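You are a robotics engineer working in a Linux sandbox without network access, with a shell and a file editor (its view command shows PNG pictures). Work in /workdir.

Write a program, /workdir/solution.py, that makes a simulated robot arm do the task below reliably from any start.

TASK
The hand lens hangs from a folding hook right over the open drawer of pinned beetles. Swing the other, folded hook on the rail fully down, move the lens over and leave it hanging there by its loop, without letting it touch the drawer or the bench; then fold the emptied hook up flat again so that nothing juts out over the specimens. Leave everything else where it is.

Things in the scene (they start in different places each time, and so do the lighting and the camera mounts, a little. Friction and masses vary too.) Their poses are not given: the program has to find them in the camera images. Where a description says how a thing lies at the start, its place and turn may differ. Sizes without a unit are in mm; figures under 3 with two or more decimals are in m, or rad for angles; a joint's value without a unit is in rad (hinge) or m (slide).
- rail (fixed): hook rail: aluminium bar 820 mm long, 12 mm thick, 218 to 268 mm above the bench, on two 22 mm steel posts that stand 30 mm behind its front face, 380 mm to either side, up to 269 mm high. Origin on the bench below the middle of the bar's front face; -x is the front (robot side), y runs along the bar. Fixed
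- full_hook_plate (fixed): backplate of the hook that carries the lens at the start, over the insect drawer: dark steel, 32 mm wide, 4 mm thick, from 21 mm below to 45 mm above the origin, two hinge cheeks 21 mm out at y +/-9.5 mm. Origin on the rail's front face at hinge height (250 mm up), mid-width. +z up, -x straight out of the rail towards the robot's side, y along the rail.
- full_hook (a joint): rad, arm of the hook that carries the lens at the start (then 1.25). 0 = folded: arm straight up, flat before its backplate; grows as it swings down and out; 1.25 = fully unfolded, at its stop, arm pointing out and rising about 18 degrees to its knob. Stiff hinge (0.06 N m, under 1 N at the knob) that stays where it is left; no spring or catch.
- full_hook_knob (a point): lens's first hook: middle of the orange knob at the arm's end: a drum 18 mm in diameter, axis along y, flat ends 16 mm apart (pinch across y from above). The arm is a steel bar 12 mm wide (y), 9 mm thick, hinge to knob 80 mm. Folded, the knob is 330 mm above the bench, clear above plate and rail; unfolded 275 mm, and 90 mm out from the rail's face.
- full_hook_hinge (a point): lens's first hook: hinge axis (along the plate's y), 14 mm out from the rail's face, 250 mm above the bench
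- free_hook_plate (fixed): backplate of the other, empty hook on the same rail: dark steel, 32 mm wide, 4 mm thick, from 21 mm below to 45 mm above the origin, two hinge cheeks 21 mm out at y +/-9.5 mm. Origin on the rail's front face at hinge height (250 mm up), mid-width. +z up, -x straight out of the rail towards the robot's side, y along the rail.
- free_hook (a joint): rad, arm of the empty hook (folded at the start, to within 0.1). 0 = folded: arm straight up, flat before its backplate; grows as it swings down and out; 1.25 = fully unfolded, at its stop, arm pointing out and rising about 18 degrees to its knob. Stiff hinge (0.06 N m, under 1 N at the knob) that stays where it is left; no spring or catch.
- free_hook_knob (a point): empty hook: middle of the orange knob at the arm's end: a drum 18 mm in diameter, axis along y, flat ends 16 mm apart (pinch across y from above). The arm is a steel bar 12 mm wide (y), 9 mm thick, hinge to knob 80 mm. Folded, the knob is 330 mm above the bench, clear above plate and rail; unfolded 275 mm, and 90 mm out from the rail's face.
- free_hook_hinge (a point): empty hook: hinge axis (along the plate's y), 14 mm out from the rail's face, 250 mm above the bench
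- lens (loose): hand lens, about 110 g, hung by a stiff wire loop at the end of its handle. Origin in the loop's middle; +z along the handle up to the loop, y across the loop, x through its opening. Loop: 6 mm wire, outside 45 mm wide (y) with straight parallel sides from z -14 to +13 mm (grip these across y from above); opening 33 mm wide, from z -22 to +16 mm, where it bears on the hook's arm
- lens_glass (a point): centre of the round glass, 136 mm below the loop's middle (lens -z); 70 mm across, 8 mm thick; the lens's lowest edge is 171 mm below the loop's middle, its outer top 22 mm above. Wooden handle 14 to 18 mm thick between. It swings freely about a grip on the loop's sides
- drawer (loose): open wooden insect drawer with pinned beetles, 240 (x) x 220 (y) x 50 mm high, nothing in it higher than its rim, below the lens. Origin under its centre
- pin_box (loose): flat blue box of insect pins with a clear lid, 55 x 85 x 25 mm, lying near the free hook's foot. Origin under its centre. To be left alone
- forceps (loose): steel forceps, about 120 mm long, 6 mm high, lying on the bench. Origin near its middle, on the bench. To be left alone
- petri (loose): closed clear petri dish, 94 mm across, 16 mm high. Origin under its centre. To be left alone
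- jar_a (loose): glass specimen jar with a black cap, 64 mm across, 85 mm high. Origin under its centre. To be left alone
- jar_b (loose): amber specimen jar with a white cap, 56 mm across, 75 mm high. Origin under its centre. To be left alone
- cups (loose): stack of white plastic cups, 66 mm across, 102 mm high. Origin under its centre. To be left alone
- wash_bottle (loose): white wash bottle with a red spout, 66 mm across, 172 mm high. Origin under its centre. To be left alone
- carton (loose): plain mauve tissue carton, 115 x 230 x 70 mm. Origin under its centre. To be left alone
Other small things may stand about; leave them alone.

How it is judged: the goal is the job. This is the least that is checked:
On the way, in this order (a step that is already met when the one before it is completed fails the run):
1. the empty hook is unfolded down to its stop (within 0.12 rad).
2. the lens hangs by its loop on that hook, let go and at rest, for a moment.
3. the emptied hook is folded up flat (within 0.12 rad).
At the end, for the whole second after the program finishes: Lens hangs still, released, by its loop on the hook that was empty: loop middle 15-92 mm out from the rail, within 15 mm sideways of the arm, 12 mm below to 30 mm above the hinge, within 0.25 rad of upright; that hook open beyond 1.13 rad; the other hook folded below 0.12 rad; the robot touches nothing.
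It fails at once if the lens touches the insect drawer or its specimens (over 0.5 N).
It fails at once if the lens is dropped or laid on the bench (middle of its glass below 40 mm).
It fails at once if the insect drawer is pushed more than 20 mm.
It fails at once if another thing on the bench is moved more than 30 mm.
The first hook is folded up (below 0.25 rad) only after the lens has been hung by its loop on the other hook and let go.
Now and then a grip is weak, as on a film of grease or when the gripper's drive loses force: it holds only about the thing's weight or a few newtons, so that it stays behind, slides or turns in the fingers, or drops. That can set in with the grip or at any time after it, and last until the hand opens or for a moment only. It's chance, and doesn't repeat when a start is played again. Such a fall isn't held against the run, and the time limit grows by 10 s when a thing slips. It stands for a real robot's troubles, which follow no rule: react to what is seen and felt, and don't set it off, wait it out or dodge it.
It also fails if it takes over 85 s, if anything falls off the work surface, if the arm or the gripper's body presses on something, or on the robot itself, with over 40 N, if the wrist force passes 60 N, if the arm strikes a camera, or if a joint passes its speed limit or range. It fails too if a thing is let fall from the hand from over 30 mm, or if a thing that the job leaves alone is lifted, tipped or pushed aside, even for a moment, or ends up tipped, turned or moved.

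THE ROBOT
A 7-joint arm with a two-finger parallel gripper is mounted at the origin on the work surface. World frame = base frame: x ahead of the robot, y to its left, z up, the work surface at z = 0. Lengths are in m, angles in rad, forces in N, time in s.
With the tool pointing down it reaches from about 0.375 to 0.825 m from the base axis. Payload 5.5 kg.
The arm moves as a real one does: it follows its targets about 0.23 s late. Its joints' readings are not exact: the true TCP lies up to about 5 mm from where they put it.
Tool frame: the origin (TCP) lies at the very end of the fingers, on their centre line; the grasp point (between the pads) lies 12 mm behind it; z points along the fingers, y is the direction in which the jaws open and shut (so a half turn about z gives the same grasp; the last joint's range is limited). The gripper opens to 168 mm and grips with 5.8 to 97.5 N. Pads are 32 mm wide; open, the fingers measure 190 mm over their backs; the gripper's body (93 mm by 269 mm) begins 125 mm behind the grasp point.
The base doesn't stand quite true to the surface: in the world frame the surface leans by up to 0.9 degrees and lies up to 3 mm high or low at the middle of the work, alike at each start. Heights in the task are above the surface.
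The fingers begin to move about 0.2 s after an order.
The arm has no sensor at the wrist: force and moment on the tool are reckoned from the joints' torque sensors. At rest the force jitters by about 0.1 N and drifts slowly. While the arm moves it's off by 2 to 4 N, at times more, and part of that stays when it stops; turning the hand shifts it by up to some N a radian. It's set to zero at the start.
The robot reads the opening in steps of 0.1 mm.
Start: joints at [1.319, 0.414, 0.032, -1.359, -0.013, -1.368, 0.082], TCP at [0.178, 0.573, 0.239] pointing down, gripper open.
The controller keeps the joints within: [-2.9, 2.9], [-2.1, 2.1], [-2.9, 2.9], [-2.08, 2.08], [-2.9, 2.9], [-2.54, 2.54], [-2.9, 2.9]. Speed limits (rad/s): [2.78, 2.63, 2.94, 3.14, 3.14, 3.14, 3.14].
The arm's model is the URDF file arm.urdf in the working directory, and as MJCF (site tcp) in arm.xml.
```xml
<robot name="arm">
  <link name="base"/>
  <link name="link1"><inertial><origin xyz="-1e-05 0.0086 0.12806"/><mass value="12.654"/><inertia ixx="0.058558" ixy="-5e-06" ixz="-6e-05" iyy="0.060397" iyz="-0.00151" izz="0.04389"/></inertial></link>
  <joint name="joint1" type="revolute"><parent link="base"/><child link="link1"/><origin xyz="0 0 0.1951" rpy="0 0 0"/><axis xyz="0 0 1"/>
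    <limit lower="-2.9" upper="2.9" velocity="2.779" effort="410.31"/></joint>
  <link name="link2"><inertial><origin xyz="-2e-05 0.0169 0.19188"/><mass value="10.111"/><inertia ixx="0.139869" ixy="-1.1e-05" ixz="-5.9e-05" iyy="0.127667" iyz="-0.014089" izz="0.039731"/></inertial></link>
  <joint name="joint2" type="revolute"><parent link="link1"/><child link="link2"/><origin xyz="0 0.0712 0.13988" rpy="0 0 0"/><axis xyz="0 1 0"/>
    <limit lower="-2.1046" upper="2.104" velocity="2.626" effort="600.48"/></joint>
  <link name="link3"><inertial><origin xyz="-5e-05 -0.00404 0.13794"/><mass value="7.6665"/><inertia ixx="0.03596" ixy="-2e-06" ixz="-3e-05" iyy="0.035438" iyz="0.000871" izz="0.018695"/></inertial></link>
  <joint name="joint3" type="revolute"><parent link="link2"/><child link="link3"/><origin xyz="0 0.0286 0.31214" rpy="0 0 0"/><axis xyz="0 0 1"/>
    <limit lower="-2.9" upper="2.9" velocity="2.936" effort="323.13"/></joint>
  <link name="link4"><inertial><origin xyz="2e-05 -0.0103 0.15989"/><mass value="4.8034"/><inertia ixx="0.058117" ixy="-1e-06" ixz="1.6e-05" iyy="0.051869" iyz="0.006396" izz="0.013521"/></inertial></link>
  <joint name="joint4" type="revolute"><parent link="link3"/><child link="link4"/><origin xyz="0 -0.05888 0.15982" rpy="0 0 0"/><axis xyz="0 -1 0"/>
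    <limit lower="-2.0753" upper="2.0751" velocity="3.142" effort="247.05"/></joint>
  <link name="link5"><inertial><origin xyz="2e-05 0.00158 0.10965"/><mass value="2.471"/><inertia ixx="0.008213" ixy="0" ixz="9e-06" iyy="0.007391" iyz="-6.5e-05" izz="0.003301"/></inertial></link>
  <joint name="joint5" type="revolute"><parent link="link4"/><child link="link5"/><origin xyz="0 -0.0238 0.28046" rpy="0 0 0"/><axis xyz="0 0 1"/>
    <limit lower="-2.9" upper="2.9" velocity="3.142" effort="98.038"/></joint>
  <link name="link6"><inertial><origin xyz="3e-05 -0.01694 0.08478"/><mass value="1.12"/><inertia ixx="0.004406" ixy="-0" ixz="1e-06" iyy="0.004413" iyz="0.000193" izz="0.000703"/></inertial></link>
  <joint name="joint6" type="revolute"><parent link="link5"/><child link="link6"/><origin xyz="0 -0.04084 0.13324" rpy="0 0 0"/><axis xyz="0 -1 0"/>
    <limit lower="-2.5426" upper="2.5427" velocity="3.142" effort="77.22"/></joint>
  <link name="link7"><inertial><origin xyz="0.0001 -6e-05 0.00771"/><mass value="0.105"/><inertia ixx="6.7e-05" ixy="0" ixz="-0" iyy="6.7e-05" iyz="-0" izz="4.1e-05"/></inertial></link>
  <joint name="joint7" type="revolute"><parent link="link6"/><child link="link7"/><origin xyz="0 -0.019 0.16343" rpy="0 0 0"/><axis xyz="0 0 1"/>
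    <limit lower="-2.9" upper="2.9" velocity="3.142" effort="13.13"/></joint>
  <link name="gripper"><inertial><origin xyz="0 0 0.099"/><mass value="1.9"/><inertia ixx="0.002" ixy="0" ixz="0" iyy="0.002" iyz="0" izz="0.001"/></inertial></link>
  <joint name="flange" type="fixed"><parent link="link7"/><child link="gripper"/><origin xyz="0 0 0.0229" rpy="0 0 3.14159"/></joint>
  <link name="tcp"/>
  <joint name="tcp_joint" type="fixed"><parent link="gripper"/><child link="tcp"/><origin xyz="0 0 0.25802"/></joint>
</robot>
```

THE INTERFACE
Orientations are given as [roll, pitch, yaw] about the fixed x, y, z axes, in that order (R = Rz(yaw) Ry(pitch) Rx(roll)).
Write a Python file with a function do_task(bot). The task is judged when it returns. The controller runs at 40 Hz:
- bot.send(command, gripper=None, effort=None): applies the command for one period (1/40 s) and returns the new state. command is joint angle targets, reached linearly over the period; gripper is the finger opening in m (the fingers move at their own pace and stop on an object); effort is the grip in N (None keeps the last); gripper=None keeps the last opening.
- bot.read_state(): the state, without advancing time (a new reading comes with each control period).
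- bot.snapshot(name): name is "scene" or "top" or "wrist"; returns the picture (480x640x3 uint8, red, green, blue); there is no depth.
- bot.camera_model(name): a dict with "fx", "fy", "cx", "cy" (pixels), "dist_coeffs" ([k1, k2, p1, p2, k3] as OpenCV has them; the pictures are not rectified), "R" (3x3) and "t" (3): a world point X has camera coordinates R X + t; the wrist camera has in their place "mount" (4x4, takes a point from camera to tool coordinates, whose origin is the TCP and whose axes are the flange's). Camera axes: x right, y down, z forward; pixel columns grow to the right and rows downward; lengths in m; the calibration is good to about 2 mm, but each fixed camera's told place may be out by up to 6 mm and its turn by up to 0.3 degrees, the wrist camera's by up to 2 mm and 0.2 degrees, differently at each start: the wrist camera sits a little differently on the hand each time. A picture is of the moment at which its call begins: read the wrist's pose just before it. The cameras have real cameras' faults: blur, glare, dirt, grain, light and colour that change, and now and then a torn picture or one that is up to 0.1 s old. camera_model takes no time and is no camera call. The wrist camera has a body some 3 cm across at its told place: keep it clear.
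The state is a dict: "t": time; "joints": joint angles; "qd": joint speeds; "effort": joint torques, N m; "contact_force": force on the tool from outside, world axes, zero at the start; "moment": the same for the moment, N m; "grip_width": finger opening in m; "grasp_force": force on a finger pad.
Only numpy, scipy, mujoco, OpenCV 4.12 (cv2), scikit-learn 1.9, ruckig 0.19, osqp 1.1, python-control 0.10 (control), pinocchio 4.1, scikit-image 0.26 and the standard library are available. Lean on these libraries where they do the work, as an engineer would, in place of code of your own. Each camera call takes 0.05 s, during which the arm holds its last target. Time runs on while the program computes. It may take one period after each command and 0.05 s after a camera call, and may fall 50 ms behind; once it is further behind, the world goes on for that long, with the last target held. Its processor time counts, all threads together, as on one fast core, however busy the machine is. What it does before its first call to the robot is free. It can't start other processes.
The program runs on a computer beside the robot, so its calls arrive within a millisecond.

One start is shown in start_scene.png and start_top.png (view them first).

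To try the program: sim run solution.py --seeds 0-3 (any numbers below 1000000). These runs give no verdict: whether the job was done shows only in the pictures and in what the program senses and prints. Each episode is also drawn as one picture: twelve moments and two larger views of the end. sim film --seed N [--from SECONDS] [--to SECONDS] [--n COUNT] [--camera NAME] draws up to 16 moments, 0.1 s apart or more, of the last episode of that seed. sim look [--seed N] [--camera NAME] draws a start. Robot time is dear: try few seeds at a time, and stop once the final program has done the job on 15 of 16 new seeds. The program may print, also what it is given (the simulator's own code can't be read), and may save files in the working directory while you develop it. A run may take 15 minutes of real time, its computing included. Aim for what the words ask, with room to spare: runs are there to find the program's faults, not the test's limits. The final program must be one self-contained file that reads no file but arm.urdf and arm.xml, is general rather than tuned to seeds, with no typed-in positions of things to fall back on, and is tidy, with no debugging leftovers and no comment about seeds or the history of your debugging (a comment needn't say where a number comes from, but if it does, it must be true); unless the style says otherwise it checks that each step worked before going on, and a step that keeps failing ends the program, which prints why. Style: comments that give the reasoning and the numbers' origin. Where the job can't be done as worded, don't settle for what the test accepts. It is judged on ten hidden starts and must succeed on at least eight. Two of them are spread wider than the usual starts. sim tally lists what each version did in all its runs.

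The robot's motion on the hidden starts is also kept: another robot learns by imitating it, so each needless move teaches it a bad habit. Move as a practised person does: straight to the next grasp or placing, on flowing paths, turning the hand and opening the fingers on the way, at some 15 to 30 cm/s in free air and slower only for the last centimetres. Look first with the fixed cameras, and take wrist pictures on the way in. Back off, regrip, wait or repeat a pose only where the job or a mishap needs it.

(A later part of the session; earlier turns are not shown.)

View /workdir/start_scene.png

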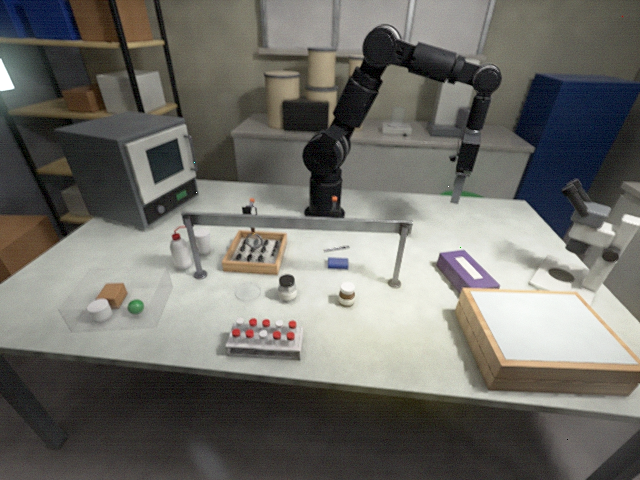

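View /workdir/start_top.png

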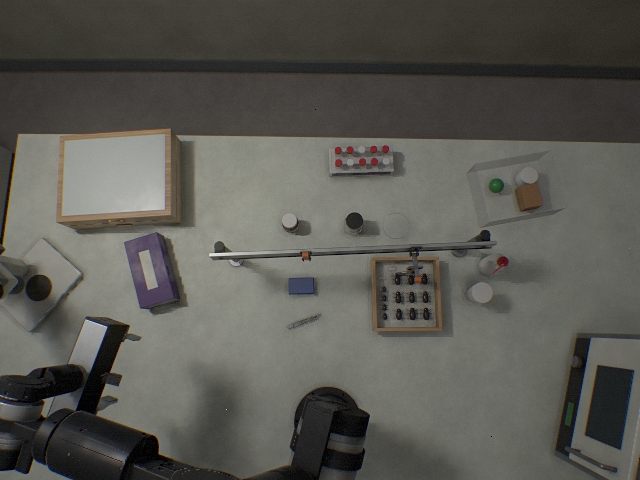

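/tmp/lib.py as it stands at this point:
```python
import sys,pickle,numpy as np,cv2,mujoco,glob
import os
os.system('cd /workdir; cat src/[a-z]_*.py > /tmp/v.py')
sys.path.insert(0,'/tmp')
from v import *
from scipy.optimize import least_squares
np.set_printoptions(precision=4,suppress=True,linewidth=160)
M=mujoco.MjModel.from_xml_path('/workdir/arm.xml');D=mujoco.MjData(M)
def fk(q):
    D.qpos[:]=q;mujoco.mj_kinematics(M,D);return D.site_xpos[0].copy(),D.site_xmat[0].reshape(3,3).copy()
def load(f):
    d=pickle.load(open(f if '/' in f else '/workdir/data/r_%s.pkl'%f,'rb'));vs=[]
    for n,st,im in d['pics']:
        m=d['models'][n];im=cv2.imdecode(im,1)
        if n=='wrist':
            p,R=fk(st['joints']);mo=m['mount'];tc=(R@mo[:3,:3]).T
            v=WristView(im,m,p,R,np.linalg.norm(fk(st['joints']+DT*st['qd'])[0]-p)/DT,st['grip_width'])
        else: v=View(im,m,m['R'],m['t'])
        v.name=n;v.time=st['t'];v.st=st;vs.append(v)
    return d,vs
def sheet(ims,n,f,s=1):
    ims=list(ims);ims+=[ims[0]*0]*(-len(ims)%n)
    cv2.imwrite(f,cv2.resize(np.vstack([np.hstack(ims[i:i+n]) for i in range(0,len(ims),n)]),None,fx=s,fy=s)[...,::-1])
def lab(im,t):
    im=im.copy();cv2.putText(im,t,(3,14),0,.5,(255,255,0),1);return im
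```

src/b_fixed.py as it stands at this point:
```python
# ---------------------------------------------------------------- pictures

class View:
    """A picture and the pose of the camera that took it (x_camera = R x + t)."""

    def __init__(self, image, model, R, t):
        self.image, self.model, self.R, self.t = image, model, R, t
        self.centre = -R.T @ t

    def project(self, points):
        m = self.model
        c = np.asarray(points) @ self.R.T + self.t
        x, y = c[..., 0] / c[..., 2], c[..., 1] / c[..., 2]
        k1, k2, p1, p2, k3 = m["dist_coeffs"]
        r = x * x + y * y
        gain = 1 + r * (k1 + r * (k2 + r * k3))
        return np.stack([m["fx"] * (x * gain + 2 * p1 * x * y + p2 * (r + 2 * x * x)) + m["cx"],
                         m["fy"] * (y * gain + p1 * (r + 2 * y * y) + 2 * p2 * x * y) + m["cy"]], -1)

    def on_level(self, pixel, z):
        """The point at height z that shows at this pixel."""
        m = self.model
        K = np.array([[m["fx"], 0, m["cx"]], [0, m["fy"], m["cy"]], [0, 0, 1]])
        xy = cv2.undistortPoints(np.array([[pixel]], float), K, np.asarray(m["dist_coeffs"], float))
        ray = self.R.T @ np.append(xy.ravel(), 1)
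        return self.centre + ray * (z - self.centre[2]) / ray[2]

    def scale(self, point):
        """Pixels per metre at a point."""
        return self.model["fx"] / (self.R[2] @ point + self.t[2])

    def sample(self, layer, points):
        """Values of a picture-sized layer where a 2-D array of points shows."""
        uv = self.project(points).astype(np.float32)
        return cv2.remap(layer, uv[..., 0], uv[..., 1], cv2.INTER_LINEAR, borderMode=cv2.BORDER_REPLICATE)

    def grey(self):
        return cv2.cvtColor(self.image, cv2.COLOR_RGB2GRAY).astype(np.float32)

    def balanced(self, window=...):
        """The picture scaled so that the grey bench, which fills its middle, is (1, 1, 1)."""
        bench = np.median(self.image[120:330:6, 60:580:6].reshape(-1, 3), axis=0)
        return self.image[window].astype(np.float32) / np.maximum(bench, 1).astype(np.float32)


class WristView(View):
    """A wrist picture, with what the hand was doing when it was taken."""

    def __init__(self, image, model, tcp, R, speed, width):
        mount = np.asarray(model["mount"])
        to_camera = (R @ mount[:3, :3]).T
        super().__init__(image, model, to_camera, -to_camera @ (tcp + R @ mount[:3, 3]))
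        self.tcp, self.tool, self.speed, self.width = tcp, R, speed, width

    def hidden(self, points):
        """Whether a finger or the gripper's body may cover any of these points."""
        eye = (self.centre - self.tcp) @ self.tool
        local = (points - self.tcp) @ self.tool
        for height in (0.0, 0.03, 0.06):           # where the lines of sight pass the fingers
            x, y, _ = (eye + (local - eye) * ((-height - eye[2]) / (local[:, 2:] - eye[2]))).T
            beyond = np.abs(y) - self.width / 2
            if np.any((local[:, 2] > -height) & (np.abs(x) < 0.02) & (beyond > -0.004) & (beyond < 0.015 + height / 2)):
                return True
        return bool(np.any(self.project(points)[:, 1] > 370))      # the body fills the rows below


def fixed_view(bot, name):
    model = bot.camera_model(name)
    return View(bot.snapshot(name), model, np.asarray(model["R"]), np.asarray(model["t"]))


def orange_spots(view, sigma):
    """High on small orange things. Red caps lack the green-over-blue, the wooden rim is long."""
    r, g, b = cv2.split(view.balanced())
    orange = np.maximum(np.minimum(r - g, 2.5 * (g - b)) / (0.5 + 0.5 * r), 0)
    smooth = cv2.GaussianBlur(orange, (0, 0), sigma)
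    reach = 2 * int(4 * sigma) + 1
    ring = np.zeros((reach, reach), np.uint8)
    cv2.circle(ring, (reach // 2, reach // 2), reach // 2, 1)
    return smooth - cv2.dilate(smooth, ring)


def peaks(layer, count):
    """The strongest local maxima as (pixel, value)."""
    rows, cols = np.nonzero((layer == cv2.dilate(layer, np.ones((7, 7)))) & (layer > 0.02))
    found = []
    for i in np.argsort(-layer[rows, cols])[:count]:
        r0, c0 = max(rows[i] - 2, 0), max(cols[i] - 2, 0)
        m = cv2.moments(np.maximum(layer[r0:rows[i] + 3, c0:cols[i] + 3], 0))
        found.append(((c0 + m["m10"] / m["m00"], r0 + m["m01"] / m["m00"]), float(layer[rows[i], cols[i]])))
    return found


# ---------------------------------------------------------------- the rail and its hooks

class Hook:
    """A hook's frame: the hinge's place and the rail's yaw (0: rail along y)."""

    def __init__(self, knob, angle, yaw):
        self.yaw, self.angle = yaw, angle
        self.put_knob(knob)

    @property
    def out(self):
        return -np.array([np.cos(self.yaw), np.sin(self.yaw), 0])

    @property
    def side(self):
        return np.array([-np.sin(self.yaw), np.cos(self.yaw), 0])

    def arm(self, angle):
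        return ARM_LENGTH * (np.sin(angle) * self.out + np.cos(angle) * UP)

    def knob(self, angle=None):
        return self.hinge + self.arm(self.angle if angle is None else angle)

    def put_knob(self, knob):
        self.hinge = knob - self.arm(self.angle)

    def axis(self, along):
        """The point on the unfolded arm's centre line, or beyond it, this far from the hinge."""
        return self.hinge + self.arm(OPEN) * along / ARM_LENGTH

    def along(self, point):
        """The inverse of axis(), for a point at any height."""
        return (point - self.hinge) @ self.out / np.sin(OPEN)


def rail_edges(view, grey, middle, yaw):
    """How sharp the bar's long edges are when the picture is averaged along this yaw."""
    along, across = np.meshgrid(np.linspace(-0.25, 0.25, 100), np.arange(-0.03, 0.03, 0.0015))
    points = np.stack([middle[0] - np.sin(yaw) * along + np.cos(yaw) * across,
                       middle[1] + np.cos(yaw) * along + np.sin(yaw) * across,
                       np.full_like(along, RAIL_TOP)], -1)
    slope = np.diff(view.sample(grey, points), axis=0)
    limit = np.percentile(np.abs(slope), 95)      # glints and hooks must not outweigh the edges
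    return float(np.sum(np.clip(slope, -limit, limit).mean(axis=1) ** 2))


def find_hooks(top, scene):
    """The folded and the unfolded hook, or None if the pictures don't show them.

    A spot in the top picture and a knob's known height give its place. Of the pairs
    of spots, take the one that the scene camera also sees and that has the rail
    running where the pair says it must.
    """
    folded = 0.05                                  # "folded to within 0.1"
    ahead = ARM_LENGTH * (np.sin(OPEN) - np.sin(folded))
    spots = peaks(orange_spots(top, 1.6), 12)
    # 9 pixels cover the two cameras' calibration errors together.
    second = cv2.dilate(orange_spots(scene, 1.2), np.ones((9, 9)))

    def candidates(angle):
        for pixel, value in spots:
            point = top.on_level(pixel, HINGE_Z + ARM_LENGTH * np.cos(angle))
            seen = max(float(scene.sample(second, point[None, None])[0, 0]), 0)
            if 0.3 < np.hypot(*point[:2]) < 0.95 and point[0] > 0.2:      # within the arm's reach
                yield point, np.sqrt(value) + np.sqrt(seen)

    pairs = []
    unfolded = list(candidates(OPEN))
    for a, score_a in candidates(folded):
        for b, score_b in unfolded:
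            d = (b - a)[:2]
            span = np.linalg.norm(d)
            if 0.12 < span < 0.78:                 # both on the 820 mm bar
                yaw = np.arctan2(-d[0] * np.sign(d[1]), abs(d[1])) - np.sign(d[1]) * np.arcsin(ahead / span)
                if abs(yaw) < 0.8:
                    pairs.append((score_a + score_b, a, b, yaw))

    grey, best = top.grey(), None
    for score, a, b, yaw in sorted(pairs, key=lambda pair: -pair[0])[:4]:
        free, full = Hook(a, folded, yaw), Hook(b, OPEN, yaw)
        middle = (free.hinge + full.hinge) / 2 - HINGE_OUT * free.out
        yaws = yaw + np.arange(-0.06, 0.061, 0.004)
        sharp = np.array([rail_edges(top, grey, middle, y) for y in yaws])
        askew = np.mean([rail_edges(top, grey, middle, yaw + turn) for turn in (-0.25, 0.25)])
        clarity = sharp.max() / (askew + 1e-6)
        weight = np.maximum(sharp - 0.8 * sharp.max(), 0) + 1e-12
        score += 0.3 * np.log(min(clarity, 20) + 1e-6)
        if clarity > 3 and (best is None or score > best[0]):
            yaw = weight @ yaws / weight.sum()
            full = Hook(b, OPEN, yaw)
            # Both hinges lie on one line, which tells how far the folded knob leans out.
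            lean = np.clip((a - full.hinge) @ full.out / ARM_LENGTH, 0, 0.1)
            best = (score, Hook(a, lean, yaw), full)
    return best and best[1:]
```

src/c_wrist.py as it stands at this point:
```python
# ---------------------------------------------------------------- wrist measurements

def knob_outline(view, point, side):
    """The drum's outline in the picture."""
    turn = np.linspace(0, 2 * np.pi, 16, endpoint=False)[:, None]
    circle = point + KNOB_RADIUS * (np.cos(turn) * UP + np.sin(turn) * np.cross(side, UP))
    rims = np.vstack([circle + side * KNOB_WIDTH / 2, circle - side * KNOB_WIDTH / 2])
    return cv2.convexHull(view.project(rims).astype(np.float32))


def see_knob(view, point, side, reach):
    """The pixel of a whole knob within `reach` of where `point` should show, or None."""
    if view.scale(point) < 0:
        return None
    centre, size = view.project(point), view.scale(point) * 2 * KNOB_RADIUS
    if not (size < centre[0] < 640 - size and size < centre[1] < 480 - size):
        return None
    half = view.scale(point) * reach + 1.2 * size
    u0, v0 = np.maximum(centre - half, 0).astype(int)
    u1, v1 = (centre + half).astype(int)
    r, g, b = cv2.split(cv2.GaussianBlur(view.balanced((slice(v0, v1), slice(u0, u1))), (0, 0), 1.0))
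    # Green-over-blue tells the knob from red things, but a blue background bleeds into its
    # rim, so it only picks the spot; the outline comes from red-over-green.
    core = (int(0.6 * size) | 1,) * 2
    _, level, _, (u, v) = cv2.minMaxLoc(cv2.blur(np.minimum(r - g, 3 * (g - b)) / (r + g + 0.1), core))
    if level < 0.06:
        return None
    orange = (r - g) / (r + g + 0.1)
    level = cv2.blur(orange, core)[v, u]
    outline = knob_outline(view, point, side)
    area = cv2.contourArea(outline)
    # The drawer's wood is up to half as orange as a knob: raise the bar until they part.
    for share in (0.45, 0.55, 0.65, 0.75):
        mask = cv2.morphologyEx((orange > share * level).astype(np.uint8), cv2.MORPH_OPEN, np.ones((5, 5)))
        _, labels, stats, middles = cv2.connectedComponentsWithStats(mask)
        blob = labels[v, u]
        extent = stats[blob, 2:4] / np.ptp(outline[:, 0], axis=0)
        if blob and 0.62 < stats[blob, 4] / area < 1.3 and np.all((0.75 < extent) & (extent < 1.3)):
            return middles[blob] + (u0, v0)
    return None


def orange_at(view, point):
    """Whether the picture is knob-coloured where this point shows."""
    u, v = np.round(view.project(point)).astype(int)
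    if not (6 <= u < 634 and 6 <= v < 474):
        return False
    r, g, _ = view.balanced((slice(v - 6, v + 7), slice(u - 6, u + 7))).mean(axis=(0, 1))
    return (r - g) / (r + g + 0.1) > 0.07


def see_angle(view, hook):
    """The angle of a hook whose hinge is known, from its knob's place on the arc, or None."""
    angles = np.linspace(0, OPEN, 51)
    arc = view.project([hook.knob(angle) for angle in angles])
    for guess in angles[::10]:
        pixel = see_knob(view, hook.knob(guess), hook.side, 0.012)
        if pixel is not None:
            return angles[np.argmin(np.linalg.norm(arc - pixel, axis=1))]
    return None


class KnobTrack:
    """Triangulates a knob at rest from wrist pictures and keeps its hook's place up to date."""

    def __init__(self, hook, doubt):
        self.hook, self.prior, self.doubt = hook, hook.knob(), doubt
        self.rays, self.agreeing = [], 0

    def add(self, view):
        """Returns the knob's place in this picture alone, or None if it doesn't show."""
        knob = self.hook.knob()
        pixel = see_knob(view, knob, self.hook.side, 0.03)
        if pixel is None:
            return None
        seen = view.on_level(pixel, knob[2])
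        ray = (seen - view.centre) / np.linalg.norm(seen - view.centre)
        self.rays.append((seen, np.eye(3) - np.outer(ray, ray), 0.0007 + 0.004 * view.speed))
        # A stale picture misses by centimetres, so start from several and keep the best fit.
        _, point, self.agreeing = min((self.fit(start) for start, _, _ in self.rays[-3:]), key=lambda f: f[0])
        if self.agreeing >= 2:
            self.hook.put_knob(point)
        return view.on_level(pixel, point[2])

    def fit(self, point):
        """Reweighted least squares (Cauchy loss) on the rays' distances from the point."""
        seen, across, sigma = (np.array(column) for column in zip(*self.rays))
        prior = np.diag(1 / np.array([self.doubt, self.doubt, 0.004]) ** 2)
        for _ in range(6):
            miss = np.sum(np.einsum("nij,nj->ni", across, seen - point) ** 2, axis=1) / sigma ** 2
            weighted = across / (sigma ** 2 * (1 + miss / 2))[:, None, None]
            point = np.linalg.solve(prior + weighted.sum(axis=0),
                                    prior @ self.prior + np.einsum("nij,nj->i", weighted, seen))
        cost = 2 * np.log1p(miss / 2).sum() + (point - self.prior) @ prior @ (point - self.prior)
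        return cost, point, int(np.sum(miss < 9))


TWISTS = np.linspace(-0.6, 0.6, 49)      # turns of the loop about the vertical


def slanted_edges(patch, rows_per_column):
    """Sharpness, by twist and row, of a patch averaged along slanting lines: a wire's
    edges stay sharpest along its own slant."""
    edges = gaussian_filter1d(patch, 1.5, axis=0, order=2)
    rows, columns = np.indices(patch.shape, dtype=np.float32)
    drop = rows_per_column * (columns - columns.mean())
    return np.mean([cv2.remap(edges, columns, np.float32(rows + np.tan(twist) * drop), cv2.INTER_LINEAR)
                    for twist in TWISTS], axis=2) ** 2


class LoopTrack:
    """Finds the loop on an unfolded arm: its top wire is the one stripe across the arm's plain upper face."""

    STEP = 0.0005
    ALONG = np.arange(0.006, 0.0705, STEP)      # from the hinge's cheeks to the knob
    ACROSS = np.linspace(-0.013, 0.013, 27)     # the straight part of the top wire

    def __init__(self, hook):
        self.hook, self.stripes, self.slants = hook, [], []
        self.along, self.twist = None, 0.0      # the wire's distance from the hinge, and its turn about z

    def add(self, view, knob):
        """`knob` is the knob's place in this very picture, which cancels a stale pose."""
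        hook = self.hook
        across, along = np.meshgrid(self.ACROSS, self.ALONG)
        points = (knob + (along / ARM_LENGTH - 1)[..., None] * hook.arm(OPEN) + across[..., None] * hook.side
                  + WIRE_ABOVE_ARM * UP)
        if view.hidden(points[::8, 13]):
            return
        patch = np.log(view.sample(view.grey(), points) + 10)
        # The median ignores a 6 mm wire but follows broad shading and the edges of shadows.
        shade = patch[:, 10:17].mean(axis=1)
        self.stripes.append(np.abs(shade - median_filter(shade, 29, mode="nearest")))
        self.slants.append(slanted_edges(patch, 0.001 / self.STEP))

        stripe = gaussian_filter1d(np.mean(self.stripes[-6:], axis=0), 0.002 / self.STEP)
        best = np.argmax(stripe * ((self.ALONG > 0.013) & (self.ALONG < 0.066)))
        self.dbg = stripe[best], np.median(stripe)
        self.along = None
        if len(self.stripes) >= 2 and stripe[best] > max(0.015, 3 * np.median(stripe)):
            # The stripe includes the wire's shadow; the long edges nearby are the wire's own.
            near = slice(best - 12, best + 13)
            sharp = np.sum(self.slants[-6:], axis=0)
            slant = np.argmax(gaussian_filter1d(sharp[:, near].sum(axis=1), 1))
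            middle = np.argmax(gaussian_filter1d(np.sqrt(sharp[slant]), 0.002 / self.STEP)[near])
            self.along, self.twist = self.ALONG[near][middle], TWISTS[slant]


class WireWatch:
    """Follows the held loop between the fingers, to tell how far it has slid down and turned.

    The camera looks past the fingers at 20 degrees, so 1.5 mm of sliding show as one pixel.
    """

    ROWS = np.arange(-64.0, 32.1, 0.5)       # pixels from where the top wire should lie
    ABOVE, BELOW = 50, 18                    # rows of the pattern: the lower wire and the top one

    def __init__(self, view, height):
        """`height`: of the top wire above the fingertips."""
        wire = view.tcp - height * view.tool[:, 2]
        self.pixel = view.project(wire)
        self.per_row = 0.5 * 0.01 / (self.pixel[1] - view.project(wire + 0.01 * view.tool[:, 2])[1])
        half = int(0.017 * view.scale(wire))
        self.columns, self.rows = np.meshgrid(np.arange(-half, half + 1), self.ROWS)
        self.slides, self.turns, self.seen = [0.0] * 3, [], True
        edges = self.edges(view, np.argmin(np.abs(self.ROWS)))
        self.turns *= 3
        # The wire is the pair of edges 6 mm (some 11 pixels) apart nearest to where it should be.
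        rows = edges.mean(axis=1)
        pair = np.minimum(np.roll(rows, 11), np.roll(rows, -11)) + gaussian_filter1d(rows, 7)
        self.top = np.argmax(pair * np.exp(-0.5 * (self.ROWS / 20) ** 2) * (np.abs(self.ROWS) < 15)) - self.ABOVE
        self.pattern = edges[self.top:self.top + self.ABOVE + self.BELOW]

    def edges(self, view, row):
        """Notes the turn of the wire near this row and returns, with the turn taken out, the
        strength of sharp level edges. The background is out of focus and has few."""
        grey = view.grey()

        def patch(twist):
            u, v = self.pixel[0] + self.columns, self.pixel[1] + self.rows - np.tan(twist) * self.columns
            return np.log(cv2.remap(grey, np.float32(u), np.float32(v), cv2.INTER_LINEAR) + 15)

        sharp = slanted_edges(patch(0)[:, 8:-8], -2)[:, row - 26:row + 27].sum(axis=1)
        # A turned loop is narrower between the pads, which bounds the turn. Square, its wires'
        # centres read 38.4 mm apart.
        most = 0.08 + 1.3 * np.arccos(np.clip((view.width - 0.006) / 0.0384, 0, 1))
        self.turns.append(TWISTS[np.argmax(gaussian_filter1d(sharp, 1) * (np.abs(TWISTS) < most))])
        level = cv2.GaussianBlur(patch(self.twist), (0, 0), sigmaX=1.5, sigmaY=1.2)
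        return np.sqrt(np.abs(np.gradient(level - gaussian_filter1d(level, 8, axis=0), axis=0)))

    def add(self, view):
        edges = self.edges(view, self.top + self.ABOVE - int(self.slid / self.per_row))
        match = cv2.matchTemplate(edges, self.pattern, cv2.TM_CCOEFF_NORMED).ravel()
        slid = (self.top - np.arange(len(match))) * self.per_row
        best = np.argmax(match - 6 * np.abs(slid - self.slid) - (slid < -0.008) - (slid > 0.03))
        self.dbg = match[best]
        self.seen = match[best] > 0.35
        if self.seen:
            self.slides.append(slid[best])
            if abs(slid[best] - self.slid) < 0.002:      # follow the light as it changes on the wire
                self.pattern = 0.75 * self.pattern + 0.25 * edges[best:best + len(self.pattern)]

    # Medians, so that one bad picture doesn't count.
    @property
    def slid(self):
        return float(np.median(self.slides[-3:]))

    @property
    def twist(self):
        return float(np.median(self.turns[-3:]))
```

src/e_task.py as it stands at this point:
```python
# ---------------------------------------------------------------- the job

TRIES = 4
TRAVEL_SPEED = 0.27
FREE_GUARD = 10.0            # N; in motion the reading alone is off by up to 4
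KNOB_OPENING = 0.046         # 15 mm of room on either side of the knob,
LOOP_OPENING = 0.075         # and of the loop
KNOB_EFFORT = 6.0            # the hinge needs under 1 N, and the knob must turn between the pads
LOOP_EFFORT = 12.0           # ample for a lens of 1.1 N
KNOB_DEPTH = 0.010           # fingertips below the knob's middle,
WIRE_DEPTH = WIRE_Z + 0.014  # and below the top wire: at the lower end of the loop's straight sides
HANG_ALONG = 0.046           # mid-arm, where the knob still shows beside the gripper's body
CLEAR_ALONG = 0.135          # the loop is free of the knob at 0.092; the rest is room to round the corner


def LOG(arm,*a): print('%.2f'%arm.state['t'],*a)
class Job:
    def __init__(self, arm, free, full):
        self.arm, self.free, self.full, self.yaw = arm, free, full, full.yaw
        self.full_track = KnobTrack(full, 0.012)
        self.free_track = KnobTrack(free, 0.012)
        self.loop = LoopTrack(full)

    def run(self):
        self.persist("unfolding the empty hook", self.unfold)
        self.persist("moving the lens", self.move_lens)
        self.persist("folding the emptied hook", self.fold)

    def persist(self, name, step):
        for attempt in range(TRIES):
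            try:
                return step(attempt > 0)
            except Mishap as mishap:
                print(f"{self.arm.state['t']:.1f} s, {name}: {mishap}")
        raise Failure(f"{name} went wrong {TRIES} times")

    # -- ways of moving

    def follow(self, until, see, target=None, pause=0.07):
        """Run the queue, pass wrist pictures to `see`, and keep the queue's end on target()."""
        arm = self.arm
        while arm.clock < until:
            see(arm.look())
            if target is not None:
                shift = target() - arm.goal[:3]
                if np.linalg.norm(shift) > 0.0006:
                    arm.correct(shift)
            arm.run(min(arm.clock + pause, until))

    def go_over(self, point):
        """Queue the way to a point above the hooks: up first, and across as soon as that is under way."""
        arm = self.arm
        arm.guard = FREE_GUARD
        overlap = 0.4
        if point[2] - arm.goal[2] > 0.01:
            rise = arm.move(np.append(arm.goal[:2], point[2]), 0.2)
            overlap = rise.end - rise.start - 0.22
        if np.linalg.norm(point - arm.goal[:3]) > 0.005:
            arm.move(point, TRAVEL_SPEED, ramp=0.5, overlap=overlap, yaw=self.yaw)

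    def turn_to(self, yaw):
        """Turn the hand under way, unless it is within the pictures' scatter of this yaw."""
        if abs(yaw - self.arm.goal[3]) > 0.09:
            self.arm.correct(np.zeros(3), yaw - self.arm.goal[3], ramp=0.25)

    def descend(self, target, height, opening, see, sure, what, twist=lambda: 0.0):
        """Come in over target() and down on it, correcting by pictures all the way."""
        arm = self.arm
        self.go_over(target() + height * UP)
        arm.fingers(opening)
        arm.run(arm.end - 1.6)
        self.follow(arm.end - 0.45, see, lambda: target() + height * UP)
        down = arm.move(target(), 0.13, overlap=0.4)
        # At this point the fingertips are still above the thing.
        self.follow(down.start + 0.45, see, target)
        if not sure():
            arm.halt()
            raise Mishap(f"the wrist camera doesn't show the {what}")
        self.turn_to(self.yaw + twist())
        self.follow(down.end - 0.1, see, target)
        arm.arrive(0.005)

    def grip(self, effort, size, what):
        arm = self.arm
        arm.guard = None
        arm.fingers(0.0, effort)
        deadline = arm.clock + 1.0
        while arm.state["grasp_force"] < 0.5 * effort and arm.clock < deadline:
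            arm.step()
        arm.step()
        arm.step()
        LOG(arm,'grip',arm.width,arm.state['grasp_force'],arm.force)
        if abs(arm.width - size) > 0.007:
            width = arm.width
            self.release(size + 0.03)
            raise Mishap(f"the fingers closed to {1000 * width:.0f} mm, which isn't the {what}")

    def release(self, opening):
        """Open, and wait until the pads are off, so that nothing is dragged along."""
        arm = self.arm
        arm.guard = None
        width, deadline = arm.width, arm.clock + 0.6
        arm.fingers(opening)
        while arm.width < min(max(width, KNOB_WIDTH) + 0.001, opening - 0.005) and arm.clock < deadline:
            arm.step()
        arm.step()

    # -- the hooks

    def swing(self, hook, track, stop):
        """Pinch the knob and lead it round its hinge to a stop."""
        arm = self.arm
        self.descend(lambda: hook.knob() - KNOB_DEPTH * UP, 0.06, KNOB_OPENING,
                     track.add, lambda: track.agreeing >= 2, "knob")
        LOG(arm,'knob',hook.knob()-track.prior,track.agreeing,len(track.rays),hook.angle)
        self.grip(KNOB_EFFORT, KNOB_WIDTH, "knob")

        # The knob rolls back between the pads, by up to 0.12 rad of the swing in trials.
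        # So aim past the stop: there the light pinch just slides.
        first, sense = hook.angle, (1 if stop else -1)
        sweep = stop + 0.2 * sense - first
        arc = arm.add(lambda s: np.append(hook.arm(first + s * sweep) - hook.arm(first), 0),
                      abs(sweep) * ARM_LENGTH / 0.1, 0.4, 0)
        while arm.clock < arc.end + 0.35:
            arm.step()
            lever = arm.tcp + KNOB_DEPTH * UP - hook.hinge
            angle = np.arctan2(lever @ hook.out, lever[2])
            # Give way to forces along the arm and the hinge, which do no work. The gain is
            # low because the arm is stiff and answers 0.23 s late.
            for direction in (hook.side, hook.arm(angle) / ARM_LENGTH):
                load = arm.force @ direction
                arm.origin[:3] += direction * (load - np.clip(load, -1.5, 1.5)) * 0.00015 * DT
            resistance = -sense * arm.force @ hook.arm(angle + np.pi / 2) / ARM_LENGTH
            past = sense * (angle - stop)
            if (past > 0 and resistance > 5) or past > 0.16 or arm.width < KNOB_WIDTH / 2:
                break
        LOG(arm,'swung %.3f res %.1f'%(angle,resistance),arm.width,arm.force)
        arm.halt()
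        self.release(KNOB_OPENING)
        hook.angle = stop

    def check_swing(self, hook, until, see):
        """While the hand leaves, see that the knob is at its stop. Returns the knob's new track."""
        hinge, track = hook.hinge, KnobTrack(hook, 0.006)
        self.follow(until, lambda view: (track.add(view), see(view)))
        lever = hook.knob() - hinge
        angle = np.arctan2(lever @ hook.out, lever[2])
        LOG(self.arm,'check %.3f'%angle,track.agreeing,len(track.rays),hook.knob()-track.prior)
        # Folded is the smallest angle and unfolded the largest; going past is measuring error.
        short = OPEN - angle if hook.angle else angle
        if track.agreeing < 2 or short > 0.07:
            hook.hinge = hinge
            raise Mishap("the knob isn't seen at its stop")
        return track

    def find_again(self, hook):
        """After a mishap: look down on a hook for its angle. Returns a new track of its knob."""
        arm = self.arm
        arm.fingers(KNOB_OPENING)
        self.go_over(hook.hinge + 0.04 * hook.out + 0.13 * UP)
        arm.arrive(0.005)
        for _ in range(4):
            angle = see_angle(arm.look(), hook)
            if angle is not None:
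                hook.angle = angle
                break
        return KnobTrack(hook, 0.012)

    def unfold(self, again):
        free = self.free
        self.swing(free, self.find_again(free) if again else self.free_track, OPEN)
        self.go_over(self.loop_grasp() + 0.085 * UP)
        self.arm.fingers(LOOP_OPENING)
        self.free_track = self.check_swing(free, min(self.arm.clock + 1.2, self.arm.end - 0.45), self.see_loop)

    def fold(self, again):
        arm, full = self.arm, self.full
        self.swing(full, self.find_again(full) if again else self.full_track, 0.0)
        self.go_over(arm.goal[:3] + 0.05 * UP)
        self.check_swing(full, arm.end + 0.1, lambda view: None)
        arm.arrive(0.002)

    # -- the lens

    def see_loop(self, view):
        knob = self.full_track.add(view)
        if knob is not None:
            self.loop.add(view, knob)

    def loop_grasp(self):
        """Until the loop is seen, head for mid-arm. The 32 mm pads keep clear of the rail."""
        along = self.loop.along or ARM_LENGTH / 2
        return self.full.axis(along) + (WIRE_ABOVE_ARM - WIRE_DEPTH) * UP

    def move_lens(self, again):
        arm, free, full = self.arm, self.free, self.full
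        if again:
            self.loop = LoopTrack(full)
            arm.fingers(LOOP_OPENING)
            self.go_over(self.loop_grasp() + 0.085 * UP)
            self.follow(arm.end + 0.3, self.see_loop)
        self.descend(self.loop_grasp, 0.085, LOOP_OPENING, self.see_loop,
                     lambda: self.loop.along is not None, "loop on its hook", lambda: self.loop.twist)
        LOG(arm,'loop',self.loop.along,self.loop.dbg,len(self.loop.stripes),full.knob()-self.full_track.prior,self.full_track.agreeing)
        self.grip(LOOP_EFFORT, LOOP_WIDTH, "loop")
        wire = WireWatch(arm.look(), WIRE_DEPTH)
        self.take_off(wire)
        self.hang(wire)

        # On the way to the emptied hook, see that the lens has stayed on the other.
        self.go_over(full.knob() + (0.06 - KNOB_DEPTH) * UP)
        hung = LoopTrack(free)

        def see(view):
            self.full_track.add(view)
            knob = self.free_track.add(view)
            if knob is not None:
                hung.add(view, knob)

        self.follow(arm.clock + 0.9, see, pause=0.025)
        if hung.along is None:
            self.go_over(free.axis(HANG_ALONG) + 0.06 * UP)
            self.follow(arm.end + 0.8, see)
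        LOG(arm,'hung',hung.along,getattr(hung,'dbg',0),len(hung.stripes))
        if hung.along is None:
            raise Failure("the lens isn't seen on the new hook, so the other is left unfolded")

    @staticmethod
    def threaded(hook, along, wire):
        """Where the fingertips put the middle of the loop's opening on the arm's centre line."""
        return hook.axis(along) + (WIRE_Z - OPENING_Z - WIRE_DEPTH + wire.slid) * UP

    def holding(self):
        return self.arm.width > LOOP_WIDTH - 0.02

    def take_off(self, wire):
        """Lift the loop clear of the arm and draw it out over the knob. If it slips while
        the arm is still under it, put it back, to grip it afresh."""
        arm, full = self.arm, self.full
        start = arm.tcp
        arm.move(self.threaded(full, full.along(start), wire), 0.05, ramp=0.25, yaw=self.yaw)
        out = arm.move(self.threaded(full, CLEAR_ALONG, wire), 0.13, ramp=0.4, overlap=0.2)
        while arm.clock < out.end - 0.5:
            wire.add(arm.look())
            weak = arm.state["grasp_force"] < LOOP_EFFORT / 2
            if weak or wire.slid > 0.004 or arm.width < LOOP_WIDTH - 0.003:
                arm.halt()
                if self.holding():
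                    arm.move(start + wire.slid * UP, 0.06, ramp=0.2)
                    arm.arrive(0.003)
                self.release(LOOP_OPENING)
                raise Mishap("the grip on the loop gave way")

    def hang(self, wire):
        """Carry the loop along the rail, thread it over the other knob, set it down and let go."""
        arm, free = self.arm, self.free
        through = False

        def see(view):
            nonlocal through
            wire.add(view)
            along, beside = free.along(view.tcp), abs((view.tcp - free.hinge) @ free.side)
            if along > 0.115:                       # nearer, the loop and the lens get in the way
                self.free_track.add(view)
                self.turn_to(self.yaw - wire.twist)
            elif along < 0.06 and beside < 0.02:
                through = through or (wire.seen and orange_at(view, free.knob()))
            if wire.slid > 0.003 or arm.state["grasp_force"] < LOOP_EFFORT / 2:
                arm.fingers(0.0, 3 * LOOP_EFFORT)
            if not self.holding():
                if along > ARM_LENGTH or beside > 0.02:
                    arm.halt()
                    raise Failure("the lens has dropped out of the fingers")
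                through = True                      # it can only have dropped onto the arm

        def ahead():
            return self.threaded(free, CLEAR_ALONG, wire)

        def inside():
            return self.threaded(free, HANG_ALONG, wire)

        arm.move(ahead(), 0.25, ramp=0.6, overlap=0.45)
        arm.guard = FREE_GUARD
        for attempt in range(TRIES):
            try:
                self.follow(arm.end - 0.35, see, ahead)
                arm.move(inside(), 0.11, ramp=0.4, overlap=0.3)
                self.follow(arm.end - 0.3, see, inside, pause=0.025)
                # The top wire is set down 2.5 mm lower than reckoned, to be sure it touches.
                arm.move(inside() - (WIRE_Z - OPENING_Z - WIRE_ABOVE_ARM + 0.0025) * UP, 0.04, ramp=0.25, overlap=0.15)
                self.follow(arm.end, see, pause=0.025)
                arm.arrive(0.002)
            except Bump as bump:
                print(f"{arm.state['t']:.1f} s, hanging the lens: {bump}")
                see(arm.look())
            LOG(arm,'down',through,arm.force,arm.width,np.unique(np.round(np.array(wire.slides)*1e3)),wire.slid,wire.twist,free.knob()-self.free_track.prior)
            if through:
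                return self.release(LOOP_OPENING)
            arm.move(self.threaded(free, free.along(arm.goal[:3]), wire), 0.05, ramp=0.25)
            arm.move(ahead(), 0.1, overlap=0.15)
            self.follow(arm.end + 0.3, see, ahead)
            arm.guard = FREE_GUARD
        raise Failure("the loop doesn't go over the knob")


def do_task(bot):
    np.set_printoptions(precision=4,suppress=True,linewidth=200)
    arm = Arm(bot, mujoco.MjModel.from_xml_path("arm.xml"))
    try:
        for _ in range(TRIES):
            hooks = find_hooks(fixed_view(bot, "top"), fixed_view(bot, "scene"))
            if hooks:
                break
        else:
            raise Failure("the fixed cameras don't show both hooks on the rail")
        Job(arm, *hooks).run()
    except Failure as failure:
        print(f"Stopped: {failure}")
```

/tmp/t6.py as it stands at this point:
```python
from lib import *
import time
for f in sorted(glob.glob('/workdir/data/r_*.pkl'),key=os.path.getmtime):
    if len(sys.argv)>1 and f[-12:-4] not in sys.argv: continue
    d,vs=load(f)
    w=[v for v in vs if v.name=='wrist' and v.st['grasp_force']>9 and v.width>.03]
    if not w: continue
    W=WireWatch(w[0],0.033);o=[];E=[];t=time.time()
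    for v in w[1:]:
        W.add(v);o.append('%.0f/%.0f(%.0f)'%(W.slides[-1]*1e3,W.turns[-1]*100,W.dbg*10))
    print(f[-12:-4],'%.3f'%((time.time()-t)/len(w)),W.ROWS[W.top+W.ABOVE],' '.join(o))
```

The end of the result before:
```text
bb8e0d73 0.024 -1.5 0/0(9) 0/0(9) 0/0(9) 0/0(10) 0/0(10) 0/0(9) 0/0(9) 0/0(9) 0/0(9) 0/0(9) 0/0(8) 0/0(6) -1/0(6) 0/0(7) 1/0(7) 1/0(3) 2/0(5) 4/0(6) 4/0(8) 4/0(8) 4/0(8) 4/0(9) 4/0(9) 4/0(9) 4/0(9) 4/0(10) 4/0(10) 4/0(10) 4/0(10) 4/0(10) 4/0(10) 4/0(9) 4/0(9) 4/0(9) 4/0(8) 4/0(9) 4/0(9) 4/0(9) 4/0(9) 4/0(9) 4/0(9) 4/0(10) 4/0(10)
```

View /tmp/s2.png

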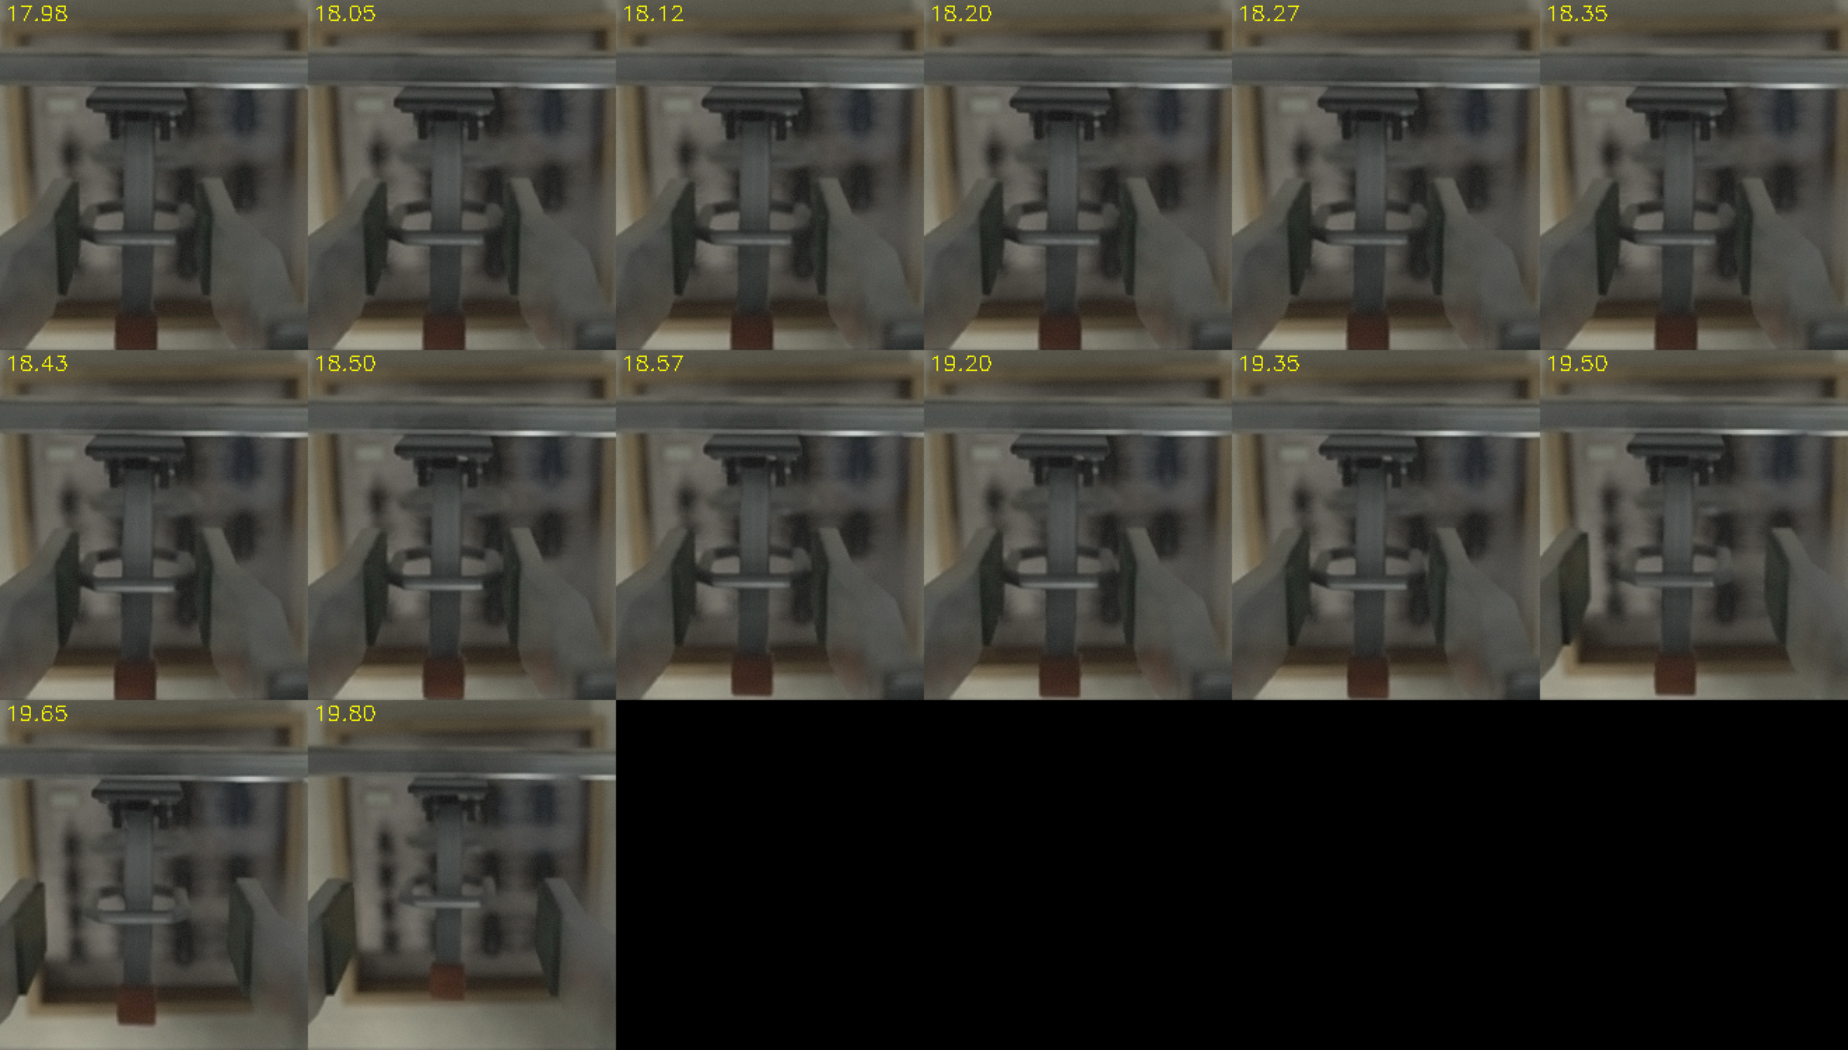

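```bash
cd /workdir; cat > /tmp/ed.py <<'E'
def edit(p,*prs):
    p='/workdir/src/'+p
    s=open(p).read()
    for a,b in prs:
        assert a in s,a
        s=s.replace(a,b)
    open(p,'w').write(s)
E
cd /tmp; python - <<'E'
from ed import edit
s=open('/workdir/src/b_fixed.py').read()
a=s.index("    spots = peaks(orange_spots(top");b=s.index("    pairs = []")
edit('b_fixed.py',(s[a:b],'''    top_spots, scene_spots = orange_spots(top, 1.6), orange_spots(scene, 1.2)
    top_peaks, scene_peaks = peaks(top_spots, 12), peaks(scene_spots, 6)
    near_scene_spot = cv2.dilate(scene_spots, np.ones((9, 9)))      # allows for both calibrations

    def candidates(angle):
        z = HINGE_Z + ARM_LENGTH * np.cos(angle)
        found = []
        for pixel, value in top_peaks:
            point = top.on_level(pixel, z)
            also = max(float(scene.sample(near_scene_spot, point[None, None])[0, 0]), 0)
            found.append((point, np.sqrt(value) + np.sqrt(also)))
        # Dirt can hide a knob from the top camera; the scene camera's slanting view is second best.
        for pixel, value in scene_peaks:
            found.append((scene.on_level(pixel, z), 0.8 * np.sqrt(value)))
        return [(p, score) for p, score in found if p[0] > 0.2 and 0.3 < np.hypot(p[0], p[1]) < 0.95]   # in reach

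'''),("unfolded = list(candidates(OPEN))","unfolded = candidates(OPEN)"),("-pair[0])[:4]","-pair[0])[:5]"))
edit('c_wrist.py',("level < 0.06","level < 0.05"),("> 0.07\n","> 0.05\n"))
edit('e_task.py',
('''            if wire.slid > 0.003 or arm.state["grasp_force"] < LOOP_EFFORT / 2:
                arm.fingers(0.0, 3 * LOOP_EFFORT)''','''            # With no hook under the lens, the one answer to a slip is to squeeze, at the first sign.
            if wire.slides[-1] > 0.002 or arm.state["grasp_force"] < LOOP_EFFORT / 2:
                arm.fingers(0.0, 4 * LOOP_EFFORT)'''),
("        through = False\n","        through, trim = False, 0.0\n"),
("return self.threaded(free, CLEAR_ALONG, wire)","return self.threaded(free, CLEAR_ALONG, wire) + trim * UP"),
("return self.threaded(free, HANG_ALONG, wire)","return self.threaded(free, HANG_ALONG, wire) + trim * UP"),
("self.follow(arm.end - 0.35, see, ahead)","self.follow(arm.end - 0.35, see, ahead, pause=DT)"),("pause=0.025","pause=DT"),
("for attempt in range(TRIES):\n            try:\n                self.follow","for _ in range(TRIES):\n            try:\n                self.follow"),
('''                arm.arrive(0.002)
            except Bump as bump:
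                print(f"{arm.state['t']:.1f} s, hanging the lens: {bump}")
                see(arm.look())
''','''                arm.arrive(0.002)
                change = -0.006       # too high, the lens swings aside and rides over the knob unfelt
            except Bump:
                see(arm.look())
                change = 0.006        # too low, the top wire butts against the knob
'''),
('''            arm.move(self.threaded(free, free.along(arm.goal[:3]), wire), 0.05, ramp=0.25)
''','''            self.say("the loop has missed the knob")
            arm.move(self.threaded(free, free.along(arm.goal[:3]), wire) + trim * UP, 0.05, ramp=0.25)
            trim += change
'''),
('''                print(f"{self.arm.state['t']:.1f} s, {name}: {mishap}")''','''                self.say(f"{name}: {mishap}")'''),
('''    def persist(''','''    def say(self, text):
        print(f"{self.arm.state['t']:4.1f} s: {text}")

    def persist('''))
E
cd /workdir; cat > /tmp/t9.py <<'E'
from lib import *
import time
sets=[]
for f in sorted(glob.glob('/workdir/data/p_*.pkl')):
    d=pickle.load(open(f,'rb'));sets.append([View(d[n][0],d[n+'_m'],d[n+'_m']['R'],d[n+'_m']['t']) for n in('top','scene')])
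for f in sorted(glob.glob('/workdir/data/r_*.pkl'),key=os.path.getmtime)[-8:]: sets.append(load(f)[1][:2])
for top,scene in sets:
    t=time.time();r=find_hooks(top,scene);t=time.time()-t;o=[]
    for h in r:
        m=np.zeros((480,640),np.uint8);cv2.circle(m,tuple(top.project(h.knob()).round().astype(int)),7,255,-1)
        q=find_hooks(View(cv2.inpaint(top.image,m,3,cv2.INPAINT_TELEA),top.model,top.R,top.t),scene)
        o.append(q and [round(float(np.linalg.norm(a.knob()-b.knob())*1e3)) for a,b in zip(q,r)]+[round(float(q[0].yaw-r[0].yaw),3)])
    print(r[0].knob(),r[1].knob(),'%.2f'%t,o)
E
python /tmp/t9.py
cat > /tmp/t10.py <<'E'
from lib import *
for f in sorted(glob.glob('/workdir/data/r_*.pkl'),key=os.path.getmtime)[-11:-3]:
    d,vs=load(f);free,full=find_hooks(vs[0],vs[1])
    S=[s[3] for s in d['steps']];P=np.array([fk(s['joints'])[0] for s in S]);g=np.array([s['grasp_force']>1 for s in S]);W=np.array([s['grip_width'] for s in S])
    o=[]
    for i in np.nonzero(np.diff(g.astype(int)))[0]:
        h=(0.038 if W[i+1 if not g[i] else i]>.03 else 0.021); st=1 if g[i] else -1; j=i
        while 0<j<len(P)-1 and P[j,2]<P[i,2]+h: j+=st
        o.append(('up' if g[i] else 'dn')+'%.0f'%((P[j]-P[i])@free.side*1e3))
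    sp=np.linalg.norm(np.diff(P,axis=0),axis=1)/np.diff([s['t'] for s in S])
    print(f[-12:-4],o,'vmax %.2f'%sp.max())
E
python /tmp/t10.py
```

```text
[0.5269 0.1558 0.3299] [ 0.5195 -0.2178  0.2752] 0.21 [[17, 0, 0.0], [0, 10, 0.0]]
[0.5818 0.0888 0.3299] [ 0.4493 -0.2205  0.2752] 0.28 [[28, 0, 0.03], [0, 28, 0.017]]
[0.5669 0.0973 0.3299] [ 0.4393 -0.2265  0.2752] 0.27 [[8, 0, 0.0], [0, 30, 0.008]]
[0.5929 0.1923 0.3299] [ 0.5349 -0.1698  0.2752] 0.25 [[4, 0, 0.0], [0, 26, 0.009]]
[ 0.6094 -0.0402  0.3299] [0.5649 0.2374 0.2752] 0.20 [[8, 0, 0.0], [0, 11, -0.0]]
[0.5623 0.2312 0.3299] [ 0.4419 -0.0663  0.2752] 0.18 [[8, 0, 0.001], [0, 48, -0.017]]
[ 0.5619 -0.2086  0.3299] [0.455  0.1046 0.2752] 0.20 [[8, 0, -0.001], [0, 5, -0.0]]
[ 0.5325 -0.1214  0.3299] [0.423  0.2421 0.2752] 0.24 [[11, 0, -0.0], [0, 18, -0.0]]
[0.6237 0.2831 0.3299] [ 0.5152 -0.0753  0.2752] 0.18 [[4, 0, -0.0], [0, 18, -0.001]]
[ 0.4989 -0.2255  0.3299] [0.4463 0.1541 0.2752] 0.20 [[5, 0, -0.0], [0, 6, 0.0]]
[0.5577 0.2365 0.3299] [ 0.4499 -0.0253  0.2752] 0.22 [[9, 0, 0.0], [0, 1, 0.0]]
[0.5939 0.1282 0.3299] [ 0.4933 -0.1933  0.2752] 0.15 [[8, 0, 0.0], [0, 27, 0.012]]
[0.6262 0.0949 0.3299] [ 0.5204 -0.1488  0.2752] 0.26 [[4, 0, 0.0], [0, 8, 0.0]]
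[ 0.4329 -0.2613  0.3299] [0.4239 0.1044 0.2752] 0.15 [[11, 0, -0.001], [0, 11, -0.001]]
[0.5577 0.2368 0.3299] [ 0.4498 -0.0253  0.2752] 0.15 [[10, 0, 0.0], [0, 1, -0.0]]
[ 0.5226 -0.0264  0.3299] [0.4936 0.2382 0.2752] 0.14 [[1, 0, -0.0], [0, 29, -0.023]]
[ 0.5653 -0.1749  0.3299] [0.4441 0.1403 0.2752] 0.16 [[3, 0, -0.0], [0, 9, -0.0]]
[0.485  0.0419 0.3299] [ 0.4006 -0.2151  0.2752] 0.16 [[512, 0, 0.002], [0, 11, 0.0]]
[ 0.5048 -0.3503  0.3299] [0.4542 0.0154 0.2752] 0.17 [[10, 0, -0.001], [0, 10, -0.0]]
[ 0.541  -0.1871  0.3299] [0.5337 0.1887 0.2752] 0.13 [[4, 0, 0.0], [0, 26, -0.012]]
[ 0.484  -0.1705  0.3299] [0.4049 0.1262 0.2752] 0.16 [[7, 0, -0.0], [0, 7, -0.0]]
[ 0.4381 -0.1798  0.3299] [0.4199 0.1382 0.2752] 0.16 [[28, 0, -0.016], [0, 22, 0.007]]
76af64ec ['dn2', 'up-1', 'dn2', 'up-7', 'dn2', 'up0'] vmax 0.31
d3ff1a3d ['dn2', 'up-1', 'dn1', 'up-7', 'dn2', 'up-0'] vmax 0.31
da82e248 ['dn2', 'up2', 'dn-2', 'up6', 'dn-3', 'up1'] vmax 0.31
1695b16f ['dn1', 'up-3', 'dn0', 'up-0', 'dn-1', 'up-0', 'dn-0', 'up-7', 'dn2', 'up-1'] vmax 0.31
bc464950 ['dn2', 'up2', 'dn-2', 'up4', 'dn-3', 'up1'] vmax 0.31
f8cbc2d3 ['dn3', 'up1', 'dn-2', 'up6', 'dn-3', 'up1'] vmax 0.31
f2d14e1c ['dn1', 'up-4', 'dn-0', 'up-7', 'dn2', 'up-0'] vmax 0.31
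c27b975d ['dn2', 'up2', 'dn-1', 'up6', 'dn-3', 'up0'] vmax 0.31
```

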